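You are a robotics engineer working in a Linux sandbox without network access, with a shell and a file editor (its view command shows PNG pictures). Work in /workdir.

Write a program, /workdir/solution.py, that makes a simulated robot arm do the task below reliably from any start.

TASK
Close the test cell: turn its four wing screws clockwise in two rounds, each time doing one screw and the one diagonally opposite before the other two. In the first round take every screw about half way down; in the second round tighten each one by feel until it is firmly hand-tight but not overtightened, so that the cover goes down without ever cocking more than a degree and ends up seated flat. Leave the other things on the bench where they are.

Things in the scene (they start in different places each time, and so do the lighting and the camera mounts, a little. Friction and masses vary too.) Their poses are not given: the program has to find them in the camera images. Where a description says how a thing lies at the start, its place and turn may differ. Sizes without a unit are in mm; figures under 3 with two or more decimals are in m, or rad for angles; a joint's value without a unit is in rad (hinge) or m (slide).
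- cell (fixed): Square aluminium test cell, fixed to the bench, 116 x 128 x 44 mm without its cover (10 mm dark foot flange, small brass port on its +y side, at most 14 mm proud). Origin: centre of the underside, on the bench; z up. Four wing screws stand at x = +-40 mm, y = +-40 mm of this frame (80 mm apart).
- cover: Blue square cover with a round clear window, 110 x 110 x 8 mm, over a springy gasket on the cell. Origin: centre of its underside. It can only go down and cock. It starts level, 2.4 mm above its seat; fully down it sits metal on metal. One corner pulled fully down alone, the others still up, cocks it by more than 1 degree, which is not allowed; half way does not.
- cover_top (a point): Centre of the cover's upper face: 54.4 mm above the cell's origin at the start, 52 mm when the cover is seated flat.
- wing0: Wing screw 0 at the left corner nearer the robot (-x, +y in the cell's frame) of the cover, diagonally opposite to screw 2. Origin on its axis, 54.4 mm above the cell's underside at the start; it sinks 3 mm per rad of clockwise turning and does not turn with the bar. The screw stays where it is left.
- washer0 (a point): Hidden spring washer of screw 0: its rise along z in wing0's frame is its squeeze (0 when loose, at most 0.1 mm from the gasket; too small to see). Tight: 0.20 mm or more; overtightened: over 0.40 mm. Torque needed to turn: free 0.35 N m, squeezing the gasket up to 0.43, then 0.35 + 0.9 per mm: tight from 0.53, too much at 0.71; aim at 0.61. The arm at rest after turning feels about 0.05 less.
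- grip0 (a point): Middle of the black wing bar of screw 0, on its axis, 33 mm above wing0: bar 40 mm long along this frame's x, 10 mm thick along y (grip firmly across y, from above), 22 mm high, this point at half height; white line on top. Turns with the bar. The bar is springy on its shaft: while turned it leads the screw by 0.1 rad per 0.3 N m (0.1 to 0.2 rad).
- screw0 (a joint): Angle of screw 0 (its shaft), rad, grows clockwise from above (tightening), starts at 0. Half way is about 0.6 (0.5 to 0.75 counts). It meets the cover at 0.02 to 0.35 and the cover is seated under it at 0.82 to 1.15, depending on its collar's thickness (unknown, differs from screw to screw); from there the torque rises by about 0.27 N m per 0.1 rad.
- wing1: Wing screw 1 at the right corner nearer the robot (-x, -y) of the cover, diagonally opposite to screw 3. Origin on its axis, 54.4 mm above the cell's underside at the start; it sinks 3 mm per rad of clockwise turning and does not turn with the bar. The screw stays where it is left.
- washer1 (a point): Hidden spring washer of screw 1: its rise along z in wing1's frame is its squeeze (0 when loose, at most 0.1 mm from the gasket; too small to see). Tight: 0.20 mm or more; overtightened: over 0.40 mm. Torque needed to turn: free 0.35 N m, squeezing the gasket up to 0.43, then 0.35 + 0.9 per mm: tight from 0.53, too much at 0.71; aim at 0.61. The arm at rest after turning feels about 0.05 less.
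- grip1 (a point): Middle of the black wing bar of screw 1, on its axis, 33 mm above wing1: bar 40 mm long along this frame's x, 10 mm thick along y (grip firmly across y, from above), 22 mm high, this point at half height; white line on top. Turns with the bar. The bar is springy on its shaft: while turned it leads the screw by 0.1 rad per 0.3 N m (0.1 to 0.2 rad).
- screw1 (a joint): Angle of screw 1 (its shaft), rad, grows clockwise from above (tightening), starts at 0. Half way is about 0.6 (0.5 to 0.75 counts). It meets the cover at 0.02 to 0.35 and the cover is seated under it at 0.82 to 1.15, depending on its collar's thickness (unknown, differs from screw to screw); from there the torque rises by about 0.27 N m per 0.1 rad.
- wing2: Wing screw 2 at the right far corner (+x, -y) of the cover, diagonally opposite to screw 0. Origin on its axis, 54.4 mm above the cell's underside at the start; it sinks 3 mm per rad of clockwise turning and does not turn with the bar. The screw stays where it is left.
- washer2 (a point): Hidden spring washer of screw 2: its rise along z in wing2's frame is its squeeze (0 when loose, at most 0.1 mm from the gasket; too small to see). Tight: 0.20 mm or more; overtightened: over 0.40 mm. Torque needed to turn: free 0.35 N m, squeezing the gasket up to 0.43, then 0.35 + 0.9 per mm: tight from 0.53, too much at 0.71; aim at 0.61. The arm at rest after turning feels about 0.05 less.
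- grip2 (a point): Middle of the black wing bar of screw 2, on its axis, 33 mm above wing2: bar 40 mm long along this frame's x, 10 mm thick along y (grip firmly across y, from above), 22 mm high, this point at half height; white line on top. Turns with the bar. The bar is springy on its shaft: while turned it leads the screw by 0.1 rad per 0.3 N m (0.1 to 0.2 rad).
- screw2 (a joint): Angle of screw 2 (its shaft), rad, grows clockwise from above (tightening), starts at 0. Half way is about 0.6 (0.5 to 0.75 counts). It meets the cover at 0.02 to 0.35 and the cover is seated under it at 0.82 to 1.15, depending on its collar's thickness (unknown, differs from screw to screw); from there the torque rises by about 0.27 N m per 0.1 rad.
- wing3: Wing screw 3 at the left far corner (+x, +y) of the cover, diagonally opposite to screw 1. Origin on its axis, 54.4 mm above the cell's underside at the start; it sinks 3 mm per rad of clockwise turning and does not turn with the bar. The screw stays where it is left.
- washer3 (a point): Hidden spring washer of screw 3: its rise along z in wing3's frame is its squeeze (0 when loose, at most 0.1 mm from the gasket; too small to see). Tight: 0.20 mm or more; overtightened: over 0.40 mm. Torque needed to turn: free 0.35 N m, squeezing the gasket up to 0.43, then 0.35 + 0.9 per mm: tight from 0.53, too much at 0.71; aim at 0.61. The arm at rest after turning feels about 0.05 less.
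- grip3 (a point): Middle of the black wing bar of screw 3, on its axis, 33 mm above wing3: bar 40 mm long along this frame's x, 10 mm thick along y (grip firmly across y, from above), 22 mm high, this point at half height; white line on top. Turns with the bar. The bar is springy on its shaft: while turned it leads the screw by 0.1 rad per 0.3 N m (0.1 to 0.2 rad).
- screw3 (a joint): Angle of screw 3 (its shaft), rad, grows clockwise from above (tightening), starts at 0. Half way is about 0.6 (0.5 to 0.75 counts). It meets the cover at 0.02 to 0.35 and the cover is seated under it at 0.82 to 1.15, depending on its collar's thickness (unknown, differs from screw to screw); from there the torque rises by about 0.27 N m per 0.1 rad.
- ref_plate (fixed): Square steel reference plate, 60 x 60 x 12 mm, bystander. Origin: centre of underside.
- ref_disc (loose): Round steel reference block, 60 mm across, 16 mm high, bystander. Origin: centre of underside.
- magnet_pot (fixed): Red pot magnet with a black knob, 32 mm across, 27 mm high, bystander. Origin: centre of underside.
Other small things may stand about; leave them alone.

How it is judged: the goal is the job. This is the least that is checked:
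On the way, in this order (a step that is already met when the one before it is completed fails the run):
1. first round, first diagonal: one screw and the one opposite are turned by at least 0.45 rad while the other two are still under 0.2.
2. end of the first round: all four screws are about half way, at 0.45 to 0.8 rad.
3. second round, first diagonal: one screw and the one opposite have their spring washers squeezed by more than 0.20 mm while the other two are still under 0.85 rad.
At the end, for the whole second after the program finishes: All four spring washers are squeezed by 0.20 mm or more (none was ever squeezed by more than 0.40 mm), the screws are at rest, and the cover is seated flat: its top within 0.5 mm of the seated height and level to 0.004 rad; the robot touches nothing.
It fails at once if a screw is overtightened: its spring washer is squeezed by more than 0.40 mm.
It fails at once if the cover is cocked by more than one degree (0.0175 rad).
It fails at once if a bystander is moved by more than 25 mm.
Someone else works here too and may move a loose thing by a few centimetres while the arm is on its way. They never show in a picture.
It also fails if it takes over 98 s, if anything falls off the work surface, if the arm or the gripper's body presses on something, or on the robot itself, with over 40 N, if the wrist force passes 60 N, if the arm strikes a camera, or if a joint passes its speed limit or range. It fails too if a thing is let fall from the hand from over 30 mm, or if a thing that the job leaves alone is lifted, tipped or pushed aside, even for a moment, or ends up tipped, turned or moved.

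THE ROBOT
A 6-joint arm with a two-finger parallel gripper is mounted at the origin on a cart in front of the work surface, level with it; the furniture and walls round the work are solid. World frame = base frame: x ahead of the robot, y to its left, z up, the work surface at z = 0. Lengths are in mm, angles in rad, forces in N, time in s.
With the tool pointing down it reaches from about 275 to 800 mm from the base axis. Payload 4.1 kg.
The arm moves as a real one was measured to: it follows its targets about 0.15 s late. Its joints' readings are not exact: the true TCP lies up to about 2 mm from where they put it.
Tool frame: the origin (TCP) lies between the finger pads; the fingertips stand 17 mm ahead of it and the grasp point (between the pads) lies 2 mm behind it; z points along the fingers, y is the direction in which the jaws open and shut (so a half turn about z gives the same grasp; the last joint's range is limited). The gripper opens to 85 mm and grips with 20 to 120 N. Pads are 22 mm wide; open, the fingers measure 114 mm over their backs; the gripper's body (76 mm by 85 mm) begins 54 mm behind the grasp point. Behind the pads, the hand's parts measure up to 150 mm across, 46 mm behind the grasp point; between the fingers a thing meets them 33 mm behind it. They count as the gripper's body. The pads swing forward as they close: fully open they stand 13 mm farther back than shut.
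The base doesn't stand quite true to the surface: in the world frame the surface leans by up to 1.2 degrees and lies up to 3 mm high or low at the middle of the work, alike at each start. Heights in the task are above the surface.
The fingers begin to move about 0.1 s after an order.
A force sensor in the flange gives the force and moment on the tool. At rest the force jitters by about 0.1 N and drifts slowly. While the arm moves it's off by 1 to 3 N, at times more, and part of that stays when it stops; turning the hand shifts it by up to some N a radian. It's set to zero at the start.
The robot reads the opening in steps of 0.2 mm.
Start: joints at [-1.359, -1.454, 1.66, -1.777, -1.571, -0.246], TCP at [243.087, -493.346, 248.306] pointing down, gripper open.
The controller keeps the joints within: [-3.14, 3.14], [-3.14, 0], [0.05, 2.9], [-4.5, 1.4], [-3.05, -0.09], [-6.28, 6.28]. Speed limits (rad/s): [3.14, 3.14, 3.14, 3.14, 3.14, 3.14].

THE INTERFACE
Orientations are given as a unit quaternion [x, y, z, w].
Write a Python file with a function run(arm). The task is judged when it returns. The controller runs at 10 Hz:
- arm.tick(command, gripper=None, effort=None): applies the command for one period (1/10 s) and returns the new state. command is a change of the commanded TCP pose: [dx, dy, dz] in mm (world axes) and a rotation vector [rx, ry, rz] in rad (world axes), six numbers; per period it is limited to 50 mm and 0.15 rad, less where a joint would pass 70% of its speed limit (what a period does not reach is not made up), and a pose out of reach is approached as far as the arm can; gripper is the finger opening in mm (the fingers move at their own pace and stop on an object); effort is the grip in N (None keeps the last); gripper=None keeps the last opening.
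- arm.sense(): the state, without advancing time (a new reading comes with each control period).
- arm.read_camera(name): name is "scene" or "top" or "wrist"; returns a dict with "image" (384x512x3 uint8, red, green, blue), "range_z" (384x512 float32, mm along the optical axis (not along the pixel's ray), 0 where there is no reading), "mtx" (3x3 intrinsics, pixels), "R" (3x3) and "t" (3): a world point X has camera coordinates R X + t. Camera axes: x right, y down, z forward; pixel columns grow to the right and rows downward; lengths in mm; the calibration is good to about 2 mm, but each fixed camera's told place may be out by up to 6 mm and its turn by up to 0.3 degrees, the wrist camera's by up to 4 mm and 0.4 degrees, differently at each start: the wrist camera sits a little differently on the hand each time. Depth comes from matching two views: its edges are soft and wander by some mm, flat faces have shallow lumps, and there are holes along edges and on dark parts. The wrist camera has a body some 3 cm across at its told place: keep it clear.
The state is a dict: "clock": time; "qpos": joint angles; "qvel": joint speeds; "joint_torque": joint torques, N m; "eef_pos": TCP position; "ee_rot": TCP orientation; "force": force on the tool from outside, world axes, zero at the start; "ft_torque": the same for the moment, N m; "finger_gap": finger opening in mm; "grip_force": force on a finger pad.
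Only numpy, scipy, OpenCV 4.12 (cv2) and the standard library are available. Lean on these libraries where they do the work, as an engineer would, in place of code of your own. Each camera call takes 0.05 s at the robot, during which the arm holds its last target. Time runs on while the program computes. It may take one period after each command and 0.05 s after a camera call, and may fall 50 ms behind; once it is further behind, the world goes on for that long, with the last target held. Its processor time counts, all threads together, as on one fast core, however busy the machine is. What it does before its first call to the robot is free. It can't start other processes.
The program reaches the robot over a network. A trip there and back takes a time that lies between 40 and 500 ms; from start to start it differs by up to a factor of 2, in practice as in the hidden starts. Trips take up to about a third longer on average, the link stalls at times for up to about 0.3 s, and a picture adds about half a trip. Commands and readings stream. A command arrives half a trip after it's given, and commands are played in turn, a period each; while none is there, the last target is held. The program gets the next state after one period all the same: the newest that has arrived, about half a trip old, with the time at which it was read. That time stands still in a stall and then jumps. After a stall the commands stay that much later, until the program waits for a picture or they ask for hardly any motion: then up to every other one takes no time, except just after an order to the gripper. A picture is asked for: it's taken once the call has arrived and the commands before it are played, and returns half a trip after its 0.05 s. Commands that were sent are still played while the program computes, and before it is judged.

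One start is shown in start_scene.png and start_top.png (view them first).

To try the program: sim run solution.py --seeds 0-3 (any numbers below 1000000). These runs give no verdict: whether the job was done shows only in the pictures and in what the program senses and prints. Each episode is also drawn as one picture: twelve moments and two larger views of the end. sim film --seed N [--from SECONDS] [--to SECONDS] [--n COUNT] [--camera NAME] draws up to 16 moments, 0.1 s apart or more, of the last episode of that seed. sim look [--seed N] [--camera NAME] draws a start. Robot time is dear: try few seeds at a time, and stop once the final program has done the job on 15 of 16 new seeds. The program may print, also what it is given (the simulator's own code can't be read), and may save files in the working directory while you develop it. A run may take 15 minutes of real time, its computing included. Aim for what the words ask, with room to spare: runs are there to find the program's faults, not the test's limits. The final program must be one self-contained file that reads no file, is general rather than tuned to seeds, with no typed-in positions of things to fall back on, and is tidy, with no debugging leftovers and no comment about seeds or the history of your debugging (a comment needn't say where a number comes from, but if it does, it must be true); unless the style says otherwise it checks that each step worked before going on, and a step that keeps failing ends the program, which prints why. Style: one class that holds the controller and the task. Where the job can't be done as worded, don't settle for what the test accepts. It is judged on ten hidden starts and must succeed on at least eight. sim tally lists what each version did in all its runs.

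```bash
cd /workdir; ls -la; sim --help; nproc; python3 -V
```

View /workdir/start_scene.png

View /workdir/start_top.png

```text
total 464
drwxr-xr-x  3 agent agent   4096 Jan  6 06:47 .
drwxr-xr-x 23 root  root    4096 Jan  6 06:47 ..
drwxr-xr-x  2 agent agent   4096 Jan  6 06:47 pics
-rw-r--r--  1 agent agent 227211 Jan  1  1970 start_scene.png
-rw-r--r--  1 agent agent 233176 Jan  1  1970 start_top.png
usage: sim [-h] {run,look,film,tally} ...

positional arguments:
  {run,look,film,tally}

options:
  -h, --help            show this help message and exit
4
Python 3.13.15
```

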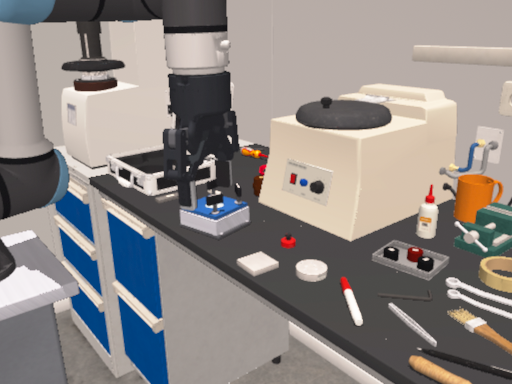

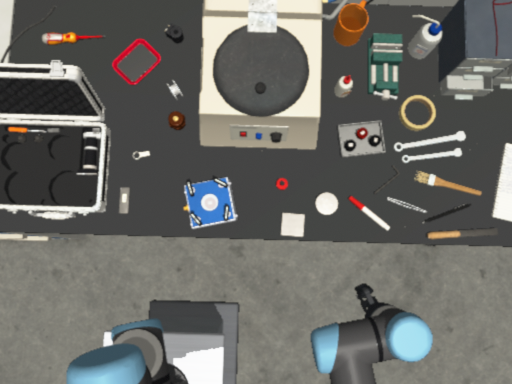

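```bash
cd /workdir; for c in run look film tally; do sim $c -h; done; ls pics; sim tally; sim look --seed 1 --camera wrist; sim look --seed 1 --camera top; sim look --seed 2 --camera top; ls pics
```

```text
usage: sim run [-h] [--seeds SEEDS] [--film] program

positional arguments:
  program

options:
  -h, --help     show this help message and exit
  --seeds SEEDS
  --film
usage: sim look [-h] [--seed SEED] [--camera CAMERA]

options:
  -h, --help       show this help message and exit
  --seed SEED
  --camera CAMERA
usage: sim film [-h] [--seed SEED] [--from START] [--to STOP] [--n N]
                [--camera CAMERA]

options:
  -h, --help       show this help message and exit
  --seed SEED
  --from START
  --to STOP
  --n N
  --camera CAMERA
usage: sim tally [-h] [program]

positional arguments:
  program

options:
  -h, --help  show this help message and exit
no runs yet
picture: /workdir/pics/look_1.png
picture: /workdir/pics/look_2.png
picture: /workdir/pics/look_3.png
look_1.png
look_2.png
look_3.png
```

View /workdir/pics/look_1.png

View /workdir/pics/look_2.png

View /workdir/pics/look_3.png

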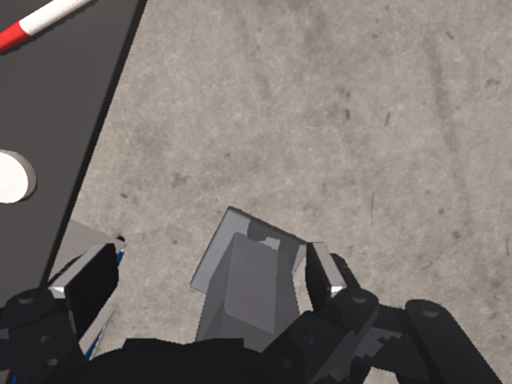

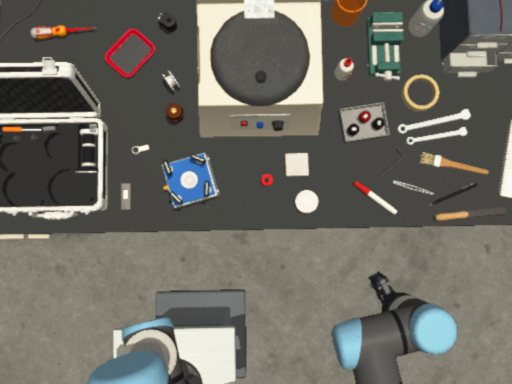

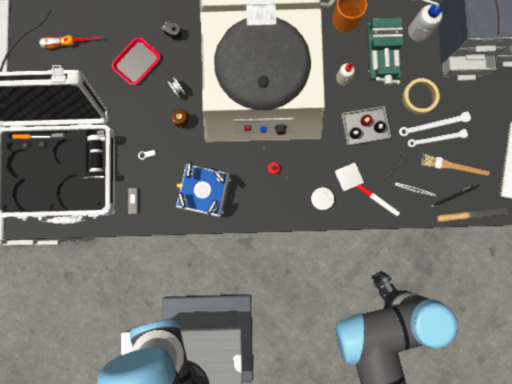

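```bash
cd /workdir; mkdir -p dev; cat > dev/p0.py <<'E'
import numpy as np, pickle
def run(arm):
    s=arm.sense(); print(s)
    d={'s':s}
    for n in ('top','scene','wrist'):
        c=arm.read_camera(n); d[n]=c
        print(n,c['mtx'],c['R'],-np.array(c['R']).T@c['t'], c.keys(), arm.sense()['clock'])
    for i in range(5): print(arm.tick([0]*6)['clock'])
    pickle.dump(d,open('/workdir/dev/p0.pkl','wb'))
E
sim run dev/p0.py --seeds 1
```

```text
seed 1: ran (2.43 s)
  peaks (forces smoothed over 0.04 s; joint_speed as a share of its limit): {'wrist_N': 0.02, 'joint_speed': 0.0}
  printed:
    {'clock': 0.0, 'qpos': array([-1.359096, -1.453488,  1.660008, -1.77732 , -1.570788, -0.246084]), 'qvel': array([-2.43871633e-04,  1.79357281e-04, -9.18716494e-04, -2.88307947e-05,
            1.33960512e-03,  9.33139268e-04]), 'joint_torque': array([ 6.83994967e-01, -2.82430761e+01, -2.25980065e+01, -2.50877645e+00,
            4.10969787e-02,  9.38451551e-03]), 'eef_pos': array([ 243.09262968, -493.34759339,  248.29785703]), 'ee_rot': array([ 8.49105900e-01, -5.28222652e-01,  4.27029793e-06, -1.57211412e-06]), 'force': array([0., 0., 0.]), 'ft_torque': array([0.00645612, 0.00430383, 0.00243274]), 'grip_force': 0.0, 'finger_gap': 85.36200000000001}
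    top [[515.7393667    0.         255.01313824]
     [  0.         515.7393667  186.82111393]
     [  0.           0.           1.        ]] [[-0.01906234 -0.99962198  0.01981231]
     [-0.99708357  0.01754184 -0.07427404]
     [ 0.07389842 -0.02117037 -0.99704104]] [ 412.75881784 -184.73793951 1382.52885328] dict_keys(['image', 'range_z', 'mtx', 'R', 't']) 0.1333
    scene [[475.78231925   0.         256.08252339]
     [  0.         475.78231925 194.07519967]
     [  0.           0.           1.        ]] [[ 0.78664411 -0.61738036 -0.00570417]
     [-0.23130539 -0.2861299  -0.92985348]
     [ 0.57244114  0.73278317 -0.3678858 ]] [ -57.60794934 -981.45836242  464.92609444] dict_keys(['image', 'range_z', 'mtx', 'R', 't']) 0.325
    wrist [[315.58915224   0.         248.43217449]
     [  0.         315.58915224 187.59847126]
     [  0.           0.           1.        ]] [[-0.89702153 -0.44198332  0.00176683]
     [-0.42470426  0.86304617  0.27345493]
     [-0.12238737  0.24454458 -0.9618832 ]] [ 261.18034006 -562.3159683   374.30435039] dict_keys(['image', 'range_z', 'mtx', 'R', 't']) 0.525
    0.6333
    0.725
    0.8333
    0.925
    1.0333
seed 1 drawn, picture: /workdir/pics/film_1_1.png
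1 run
```

```bash
cd /workdir; cat > dev/a0.py <<'E'
import numpy as np,pickle,cv2
from scipy.spatial.transform import Rotation as Ro
d=pickle.load(open('dev/p0.pkl','rb'))
s=d['s'];Rt=Ro.from_quat(s['ee_rot']).as_matrix();print(Rt)
c=d['wrist'];print(Rt.T@(-c['R'].T@c['t']-s['eef_pos']), c['R']@Rt)
c=d['top'];z=c['range_z'];v,u=np.mgrid[:384,:512];K=c['mtx']
P=(np.dstack([(u-K[0,2])/K[0,0]*z,(v-K[1,2])/K[1,1]*z,z])-c['t'])@c['R']
h=np.clip((P[...,2]+20)/300*255,0,255).astype('u1');h=cv2.applyColorMap(h,cv2.COLORMAP_TURBO);h[z==0]=0
cv2.imwrite('dev/o.png',cv2.resize(np.hstack([h,c['image'][...,::-1]])[:280],None,fx=1.8,fy=1.8))
print(P[180,189],P[168,200],P[125,230],P[110,230],P[100,230],P[60,260],P[225,189],P[170,100])
hsv=cv2.cvtColor(c['image'],cv2.COLOR_RGB2HSV);print(hsv[180,170:210])
E
python3 dev/a0.py
```

View /workdir/dev/o.png

View /workdir/pics/film_1_1.png

```text
[[ 4.41961659e-01 -8.97033941e-01  8.91272292e-06]
 [-8.97033941e-01 -4.41961659e-01 -1.84155344e-06]
 [ 5.59101776e-06 -7.18111895e-06 -1.00000000e+00]]
[  69.86175216   14.25518243 -126.00620513] [[ 2.49242233e-05  9.99998426e-01 -1.77401020e-03]
 [-9.61883179e-01 -4.61147899e-04 -2.73460302e-01]
 [-2.73460689e-01  1.71320636e-03  9.61881654e-01]]
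[532.90546264 -41.7489531   42.37915759] [563.27685568 -71.07411918  47.19784737] [ 670.03045381 -151.36721521   73.1529548 ] [ 690.10723919 -154.0677475   156.93765588] [ 698.21302256 -156.08626973  223.30482373] [ 779.70032318 -225.18295647  256.51670963] [416.24978198 -35.41914001  -6.08067554] [563.56489364 190.04235075  37.05547756]
[[107 175 200]
 [107 176 200]
 [107 176 201]
 [106 177 199]
 [107 177 199]
 [107 176 198]
 [106 176 200]
 [106 176 200]
 [106 176 198]
 [107 154 189]
 [108  46 194]
 [ 34   9 229]
 [ 25  11 244]
 [ 25  13 243]
 [ 19  17 240]
 [ 16  20 238]
 [ 16  20 238]
 [ 22  16 243]
 [ 27  10 246]
 [ 25  11 246]
 [ 24  10 245]
 [ 23  14 243]
 [ 17  19 240]
 [ 15  21 238]
 [ 17  21 238]
 [ 19  17 239]
 [ 25  12 240]
 [104  13 214]
 [108 129 184]
 [106 176 190]
 [106 176 193]
 [107 176 194]
 [107 176 193]
 [107 175 191]
 [107 175 178]
 [107 171 158]
 [107 169 148]
 [107 168 150]
 [107 172 169]
 [107 175 187]]
```

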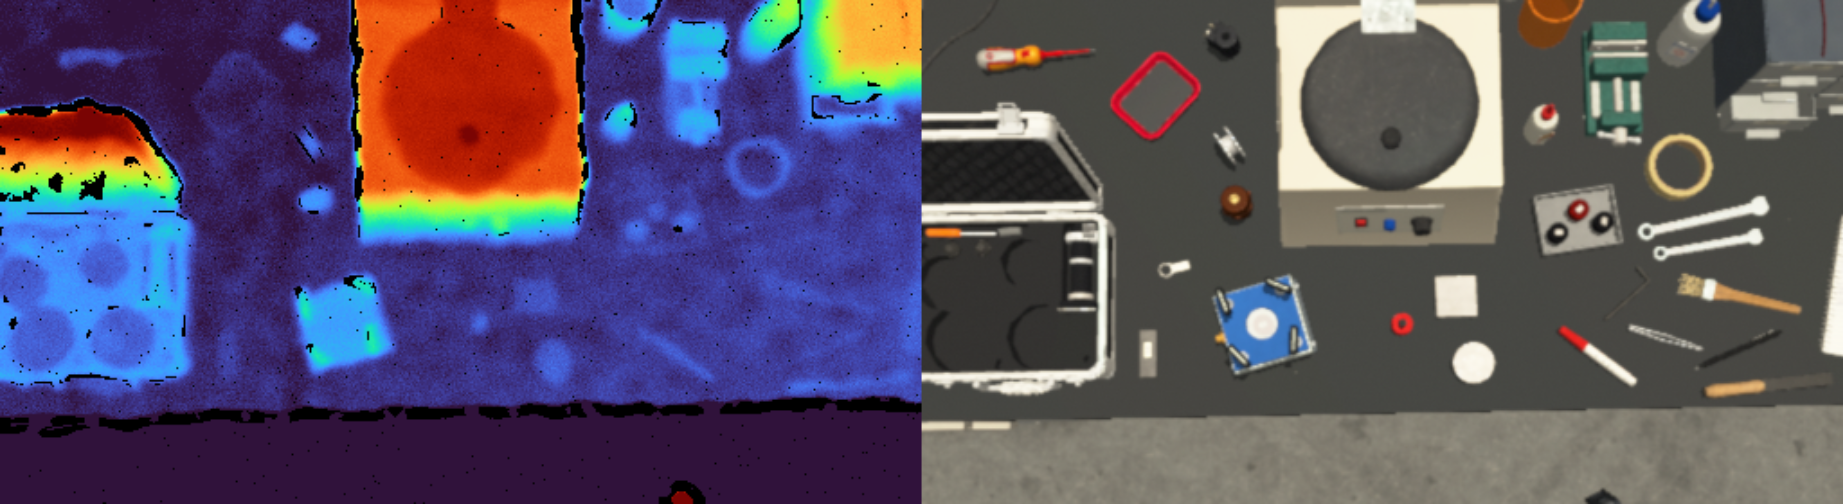

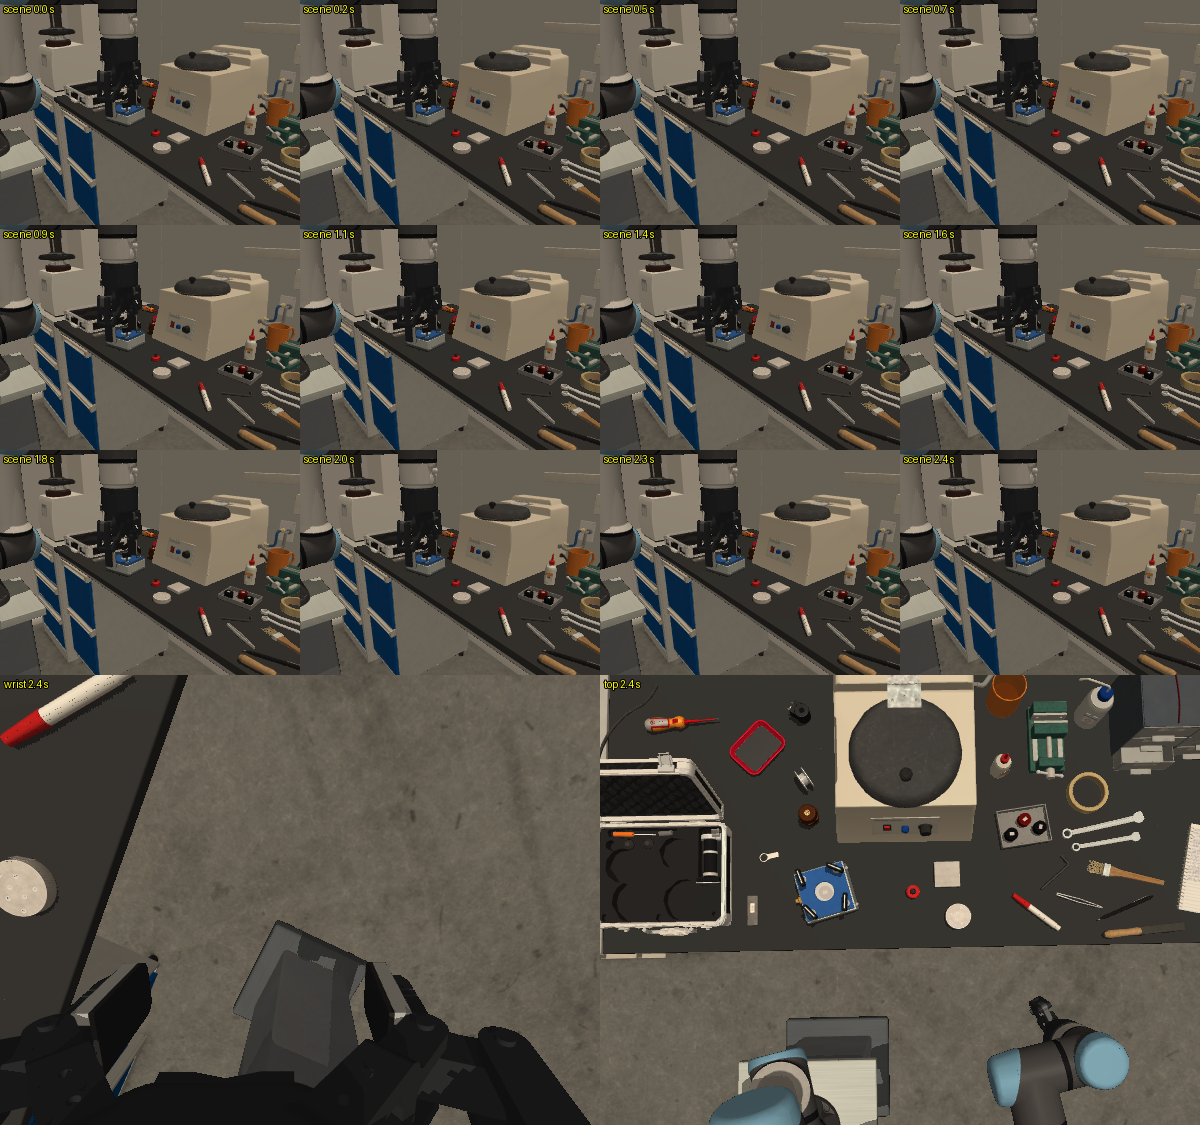

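```bash
cd /workdir; cat > dev/p1.py <<'E'
import numpy as np, pickle, cv2, time
from scipy.spatial.transform import Rotation as Ro
def Rd(y): return Ro.from_euler('z',y)*Ro.from_euler('x',np.pi)
def run(arm):
    s=arm.sense(); log=[]
    st={'p':np.array(s['eef_pos']),'y':np.arctan2(*Ro.from_quat(s['ee_rot']).as_matrix()[1::-1,0])}
    def tick(p,y,g=None):
        s=arm.tick(list(p-st['p'])+[0,0,y-st['y']],g); st['p']=p;st['y']=y;log.append((p,y,s));return s
    def move(p,y):
        p0,y0=st['p'],st['y'];n=int(max(np.linalg.norm(p-p0)/45,abs(y-y0)/.14)*1.5)+2
        for i in range(1,n+1):
            u=i/n;u=u*u*(3-2*u);tick(p0+(p-p0)*u,y0+(y-y0)*u)
        for i in range(8): tick(p,y)
    c=arm.read_camera('top');d={'top':c}
    z=c['range_z'];v,u=np.mgrid[:384,:512];K=c['mtx']
    P=(np.dstack([(u-K[0,2])/K[0,0]*z,(v-K[1,2])/K[1,1]*z,z])-c['t'])@c['R']
    hsv=cv2.cvtColor(c['image'],cv2.COLOR_RGB2HSV)
    m=(abs(hsv[...,0]-108.)<8)&(hsv[...,1]>130)&(abs(P[...,2]-52)<25)&(z>0)
    n,l,stt,_=cv2.connectedComponentsWithStats(m.astype('u1'));k=1+np.argmax(stt[1:,4]);C=P[l==k].mean(0);print(C)
    d['w']=[]
    for y in (-np.pi/2,-np.pi,-1.5*np.pi):
        p=np.array([C[0],C[1],165.])-Rd(y).apply([45,14,0]);move(p,y)
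        d['w'].append((arm.read_camera('wrist'),arm.sense()))
    d['log']=log
    pickle.dump(d,open('/workdir/dev/p1_%d.pkl'%C[0],'wb'))
E
sim run dev/p1.py --seeds 2; cat > dev/a1.py <<'E'
import numpy as np,pickle,cv2,glob
from scipy.spatial.transform import Rotation as Ro
d=pickle.load(open(glob.glob('dev/p1_*.pkl')[0],'rb'))
o=[]
for c,s in d['w']:
    z=c['range_z'];v,u=np.mgrid[:384,:512];K=c['mtx']
    P=(np.dstack([(u-K[0,2])/K[0,0]*z,(v-K[1,2])/K[1,1]*z,z])-c['t'])@c['R']
    h=np.clip((P[...,2]+10)/120*255,0,255).astype('u1');h=cv2.applyColorMap(h,cv2.COLORMAP_TURBO);h[z==0]=0
    o.append(np.vstack([c['image'][...,::-1],h]))
cv2.imwrite('dev/o.png',np.hstack(o))
cv2.imwrite('dev/o2.png',cv2.resize(d['w'][0][0]['image'][:280,110:400,::-1],None,fx=4,fy=4,interpolation=cv2.INTER_CUBIC))
np.set_printoptions(precision=3,suppress=True,linewidth=200)
for p,y,s in d['log']:
    R=Ro.from_quat(s['ee_rot']).as_matrix()
    print('%.2f'%s['clock'],s['eef_pos']-p,'%.3f %.3f'%(y,np.arctan2(R[1,0],R[0,0])),s['force'],s['ft_torque'])
E
python3 dev/a1.py
```

View /workdir/dev/o.png

View /workdir/dev/o2.png

```text
seed 2: ran (10.17 s)
  peaks (forces smoothed over 0.04 s; joint_speed as a share of its limit): {'wrist_N': 0.92, 'joint_speed': 0.39}
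  printed:
    [526.20323411 -67.12317002  52.46496928]
seed 2 drawn, picture: /workdir/pics/film_2_2.png
1 run
0.33 [-2.149 -3.427  0.645] -1.116 -1.113 [0.113 0.203 0.052] [-0.002 -0.006  0.003]
0.42 [ -7.99  -12.667   2.243] -1.126 -1.114 [-0.36  -0.439 -0.012] [-0.034  0.028  0.004]
0.53 [-15.333 -24.293   4.222] -1.141 -1.118 [-0.177 -1.026  0.432] [-0.069  0.05   0.012]
0.62 [-24.342 -38.674   6.79 ] -1.161 -1.124 [-0.461 -0.564 -0.103] [-0.097  0.069 -0.001]
0.72 [-31.503 -50.307   8.868] -1.185 -1.136 [-0.817 -1.527  0.343] [-0.088  0.061  0.019]
0.82 [-37.85  -60.766  10.71 ] -1.212 -1.154 [-0.058 -0.853  0.788] [-0.071  0.051 -0.003]
0.93 [-41.666 -67.312  11.915] -1.242 -1.177 [-0.904 -1.431  0.036] [-0.05   0.032  0.014]
1.03 [-45.533 -73.944  13.126] -1.274 -1.203 [-0.034 -0.921  0.524] [-0.046  0.038  0.015]
1.13 [-48.31  -78.826  13.986] -1.308 -1.232 [-0.163 -1.62   0.886] [-0.041  0.025  0.015]
1.22 [-53.614 -87.531  15.477] -1.342 -1.258 [-1.071 -1.455  0.209] [-0.021  0.024  0.01 ]
1.33 [-50.901 -83.643  14.758] -1.376 -1.296 [ 0.052 -1.533 -1.314] [-0.013  0.008  0.002]
1.43 [-52.566 -86.444  15.193] -1.410 -1.327 [-0.027 -1.574 -1.176] [0.001 0.002 0.012]
1.53 [-49.563 -81.781  14.318] -1.442 -1.363 [ 0.163 -0.097 -1.618] [0.01  0.003 0.01 ]
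1.62 [-49.181 -81.115  14.274] -1.472 -1.394 [-0.058 -0.933 -1.005] [ 0.024 -0.017  0.017]
1.73 [-45.943 -75.779  13.376] -1.499 -1.426 [ 0.03  -1.184 -0.944] [ 0.036 -0.021  0.013]
1.83 [-40.068 -66.13   11.661] -1.523 -1.460 [ 0.737 -0.499 -0.704] [ 0.038 -0.031  0.009]
1.93 [-36.264 -59.706  10.601] -1.543 -1.485 [-1.257 -0.541  0.037] [ 0.058 -0.037  0.013]
2.03 [-28.542 -46.971   8.361] -1.558 -1.513 [-0.122  0.154 -0.267] [ 0.059 -0.044 -0.   ]
2.13 [-21.18  -34.789   6.233] -1.567 -1.534 [-0.095  0.239 -0.355] [ 0.082 -0.052  0.012]
2.23 [-12.79  -20.933   3.727] -1.571 -1.550 [-0.357  0.639 -0.493] [ 0.093 -0.057  0.006]
2.32 [ -6.496 -10.646   1.882] -1.571 -1.560 [ 0.116  0.045 -0.105] [ 0.108 -0.067  0.01 ]
2.43 [-1.834 -2.935  0.552] -1.571 -1.567 [-0.43  -0.261 -0.298] [ 0.075 -0.055  0.011]
2.52 [-0.608 -0.876  0.13 ] -1.571 -1.569 [-0.393 -0.462 -0.449] [ 0.031 -0.03   0.008]
2.63 [-0.17  -0.197  0.013] -1.571 -1.570 [-0.284 -0.766 -0.239] [ 0.01  -0.004  0.013]
2.73 [-0.036 -0.07   0.011] -1.571 -1.571 [-0.141 -0.651 -0.163] [ 0.009 -0.008  0.013]
2.83 [-0.015 -0.004  0.   ] -1.571 -1.571 [-0.258 -0.94  -0.116] [-0.003 -0.001  0.014]
2.93 [-0.008 -0.019  0.024] -1.571 -1.571 [-0.394 -0.814 -0.271] [0.008 0.002 0.011]
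3.03 [-0.004 -0.024  0.038] -1.571 -1.571 [-0.447 -0.829 -0.119] [ 0.002 -0.008  0.014]
3.31 [-0.292  0.515  0.017] -1.585 -1.571 [-0.198 -0.927 -0.152] [ 0.006 -0.001  0.013]
3.42 [-1.016  1.85   0.026] -1.625 -1.574 [-0.18  -0.813 -0.274] [ 0.015 -0.001  0.009]
3.49 [-2.09   3.942  0.014] -1.687 -1.582 [-0.587 -0.911  0.031] [0.02  0.001 0.017]
3.62 [-2.93   5.564  0.055] -1.769 -1.621 [-0.684 -0.944  0.312] [0.022 0.012 0.018]
3.72 [-3.77   7.179  0.039] -1.867 -1.677 [-0.91  -0.967  0.071] [ 0.009 -0.     0.009]
3.82 [-4.556  8.617  0.039] -1.978 -1.748 [-0.95  -0.118  0.462] [ 0.016 -0.005  0.008]
3.92 [-5.2    9.865  0.034] -2.099 -1.837 [-0.889 -0.165  0.329] [0.017 0.004 0.011]
3.99 [-6.15  11.743  0.053] -2.226 -1.914 [-0.356 -0.111 -0.11 ] [0.019 0.    0.019]
4.12 [-5.913 11.257  0.024] -2.356 -2.057 [-1.483 -1.038  0.434] [ 0.006 -0.005  0.021]
4.20 [-6.444 12.308  0.051] -2.487 -2.159 [-1.553 -0.218  0.326] [ 0.001 -0.01   0.024]
4.32 [-6.013 11.469  0.043] -2.614 -2.308 [-1.064 -0.446  0.136] [ 0.001 -0.006  0.019]
4.39 [-6.498 12.363  0.024] -2.734 -2.405 [-2.003 -0.862 -0.112] [ 0.004 -0.01   0.012]
4.50 [-5.937 11.337  0.032] -2.845 -2.544 [-2.537  0.452  0.844] [-0.004 -0.025  0.026]
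4.62 [-5.067  9.637 -0.001] -2.943 -2.687 [-1.421 -1.048  0.665] [-0.008 -0.014  0.026]
4.72 [-4.444  8.418 -0.012] -3.025 -2.800 [-1.205 -0.781  0.641] [-0.003 -0.012  0.02 ]
4.73 [-5.311 10.092  0.02 ] -3.088 -2.818 [-1.076 -0.539  0.801] [-0.008 -0.013  0.017]
4.91 [-2.978  5.634  0.031] -3.128 -2.975 [-1.987 -0.811 -0.392] [-0.038 -0.044  0.032]
5.02 [-2.488  4.731  0.04 ] -3.142 -3.014 [-2.254  0.324 -0.53 ] [-0.002 -0.006  0.035]
5.12 [-1.764  3.299  0.029] -3.142 -3.053 [-2.201 -0.705 -0.401] [-0.002 -0.022  0.033]
5.20 [-1.042  1.932 -0.013] -3.142 -3.090 [-2.142 -0.138 -0.484] [-0.017 -0.022  0.026]
5.31 [-0.381  0.673  0.006] -3.142 -3.123 [-2.17   0.156 -0.396] [-0.021 -0.031  0.037]
5.41 [-0.102  0.173  0.039] -3.142 -3.136 [-2.427  0.224  0.296] [-0.005 -0.016  0.03 ]
5.52 [-0.041  0.016  0.006] -3.142 -3.140 [-2.501 -0.052  0.369] [-0.005 -0.019  0.041]
5.61 [-0.026  0.009  0.007] -3.142 -3.141 [-2.308 -0.166  0.06 ] [-0.003 -0.024  0.04 ]
5.70 [-0.025 -0.031 -0.004] -3.142 -3.142 [-2.321 -0.128  0.351] [-0.008 -0.022  0.041]
5.79 [-0.016 -0.005 -0.001] -3.142 -3.142 [-2.44  -0.012  0.006] [ 0.006 -0.022  0.034]
6.12 [0.517 0.279 0.035] -3.156 -3.142 [-2.249 -0.098  0.189] [ 0.005 -0.021  0.043]
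6.22 [1.926 0.989 0.017] -3.195 3.139 [-2.221  0.011  0.294] [ 0.007 -0.023  0.034]
6.33 [3.754 1.974 0.024] -3.258 3.125 [-1.776 -0.326 -0.066] [ 0.002 -0.032  0.026]
6.42 [5.705 2.987 0.015] -3.340 3.095 [-1.968 -0.024 -0.219] [-0.    -0.025  0.038]
6.52 [ 7.36   3.877 -0.016] -3.438 3.041 [-2.073 -0.51  -0.064] [ 0.012 -0.032  0.032]
6.62 [ 8.482  4.464 -0.029] -3.549 2.960 [-2.12  -0.51   0.093] [ 0.005 -0.029  0.031]
6.72 [9.563 5.006 0.01 ] -3.670 2.868 [-1.448  0.973 -0.416] [-0.008 -0.029  0.032]
6.82 [10.732  5.595  0.052] -3.797 2.772 [-0.948  0.704  0.511] [ 0.    -0.025  0.033]
6.91 [11.633  6.072  0.02 ] -3.927 2.666 [-2.618  0.491  0.376] [-0.012 -0.027  0.042]
7.02 [11.508  5.998  0.01 ] -4.057 2.532 [-1.689  0.38   0.021] [-0.004 -0.024  0.028]
7.12 [11.466  5.993  0.014] -4.184 2.404 [-1.225  0.932  0.298] [-0.01  -0.015  0.032]
7.22 [11.132  5.846  0.01 ] -4.305 2.275 [-1.86   0.959 -0.117] [-0.007 -0.012  0.019]
7.31 [10.939  5.726  0.027] -4.416 2.158 [-1.971  0.811  0.287] [-0.009 -0.009  0.022]
7.42 [9.254 4.799 0.014] -4.514 2.016 [-2.324  0.125 -0.397] [-0.005 -0.011  0.019]
7.50 [9.137 4.752 0.036] -4.596 1.931 [-1.717  1.066 -0.177] [-0.015 -0.012  0.021]
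7.62 [7.055 3.662 0.043] -4.659 1.813 [-1.738  0.627  0.408] [-0.016 -0.013  0.016]
7.72 [5.386 2.803 0.025] -4.698 1.729 [-1.67   1.221 -0.619] [-0.019  0.002  0.025]
7.83 [3.147 1.61  0.069] -4.712 1.655 [-2.256  0.96   0.245] [-0.023 -0.004  0.021]
7.92 [1.364 0.711 0.046] -4.712 1.608 [-1.951  1.192  0.015] [-0.018  0.004  0.017]
8.02 [0.493 0.249 0.   ] -4.712 1.585 [-1.631  1.148  0.288] [-0.021 -0.003  0.02 ]
8.12 [0.14  0.057 0.036] -4.712 1.575 [-1.606  1.749  0.303] [-0.018 -0.012  0.018]
8.22 [0.039 0.01  0.033] -4.712 1.572 [-1.683  1.487  0.106] [-0.012 -0.022  0.023]
8.32 [-0.012 -0.018  0.01 ] -4.712 1.571 [-1.634  1.66   0.067] [-0.012 -0.018  0.022]
8.42 [-0.007 -0.035  0.022] -4.712 1.571 [-1.722  1.557  0.044] [-0.011 -0.012  0.01 ]
8.52 [-0.018  0.032  0.016] -4.712 1.571 [-1.52   1.434  0.053] [-0.011 -0.009  0.02 ]
8.62 [-0.007  0.003  0.034] -4.712 1.571 [-1.762  1.396  0.022] [-0.017 -0.009  0.018]
```

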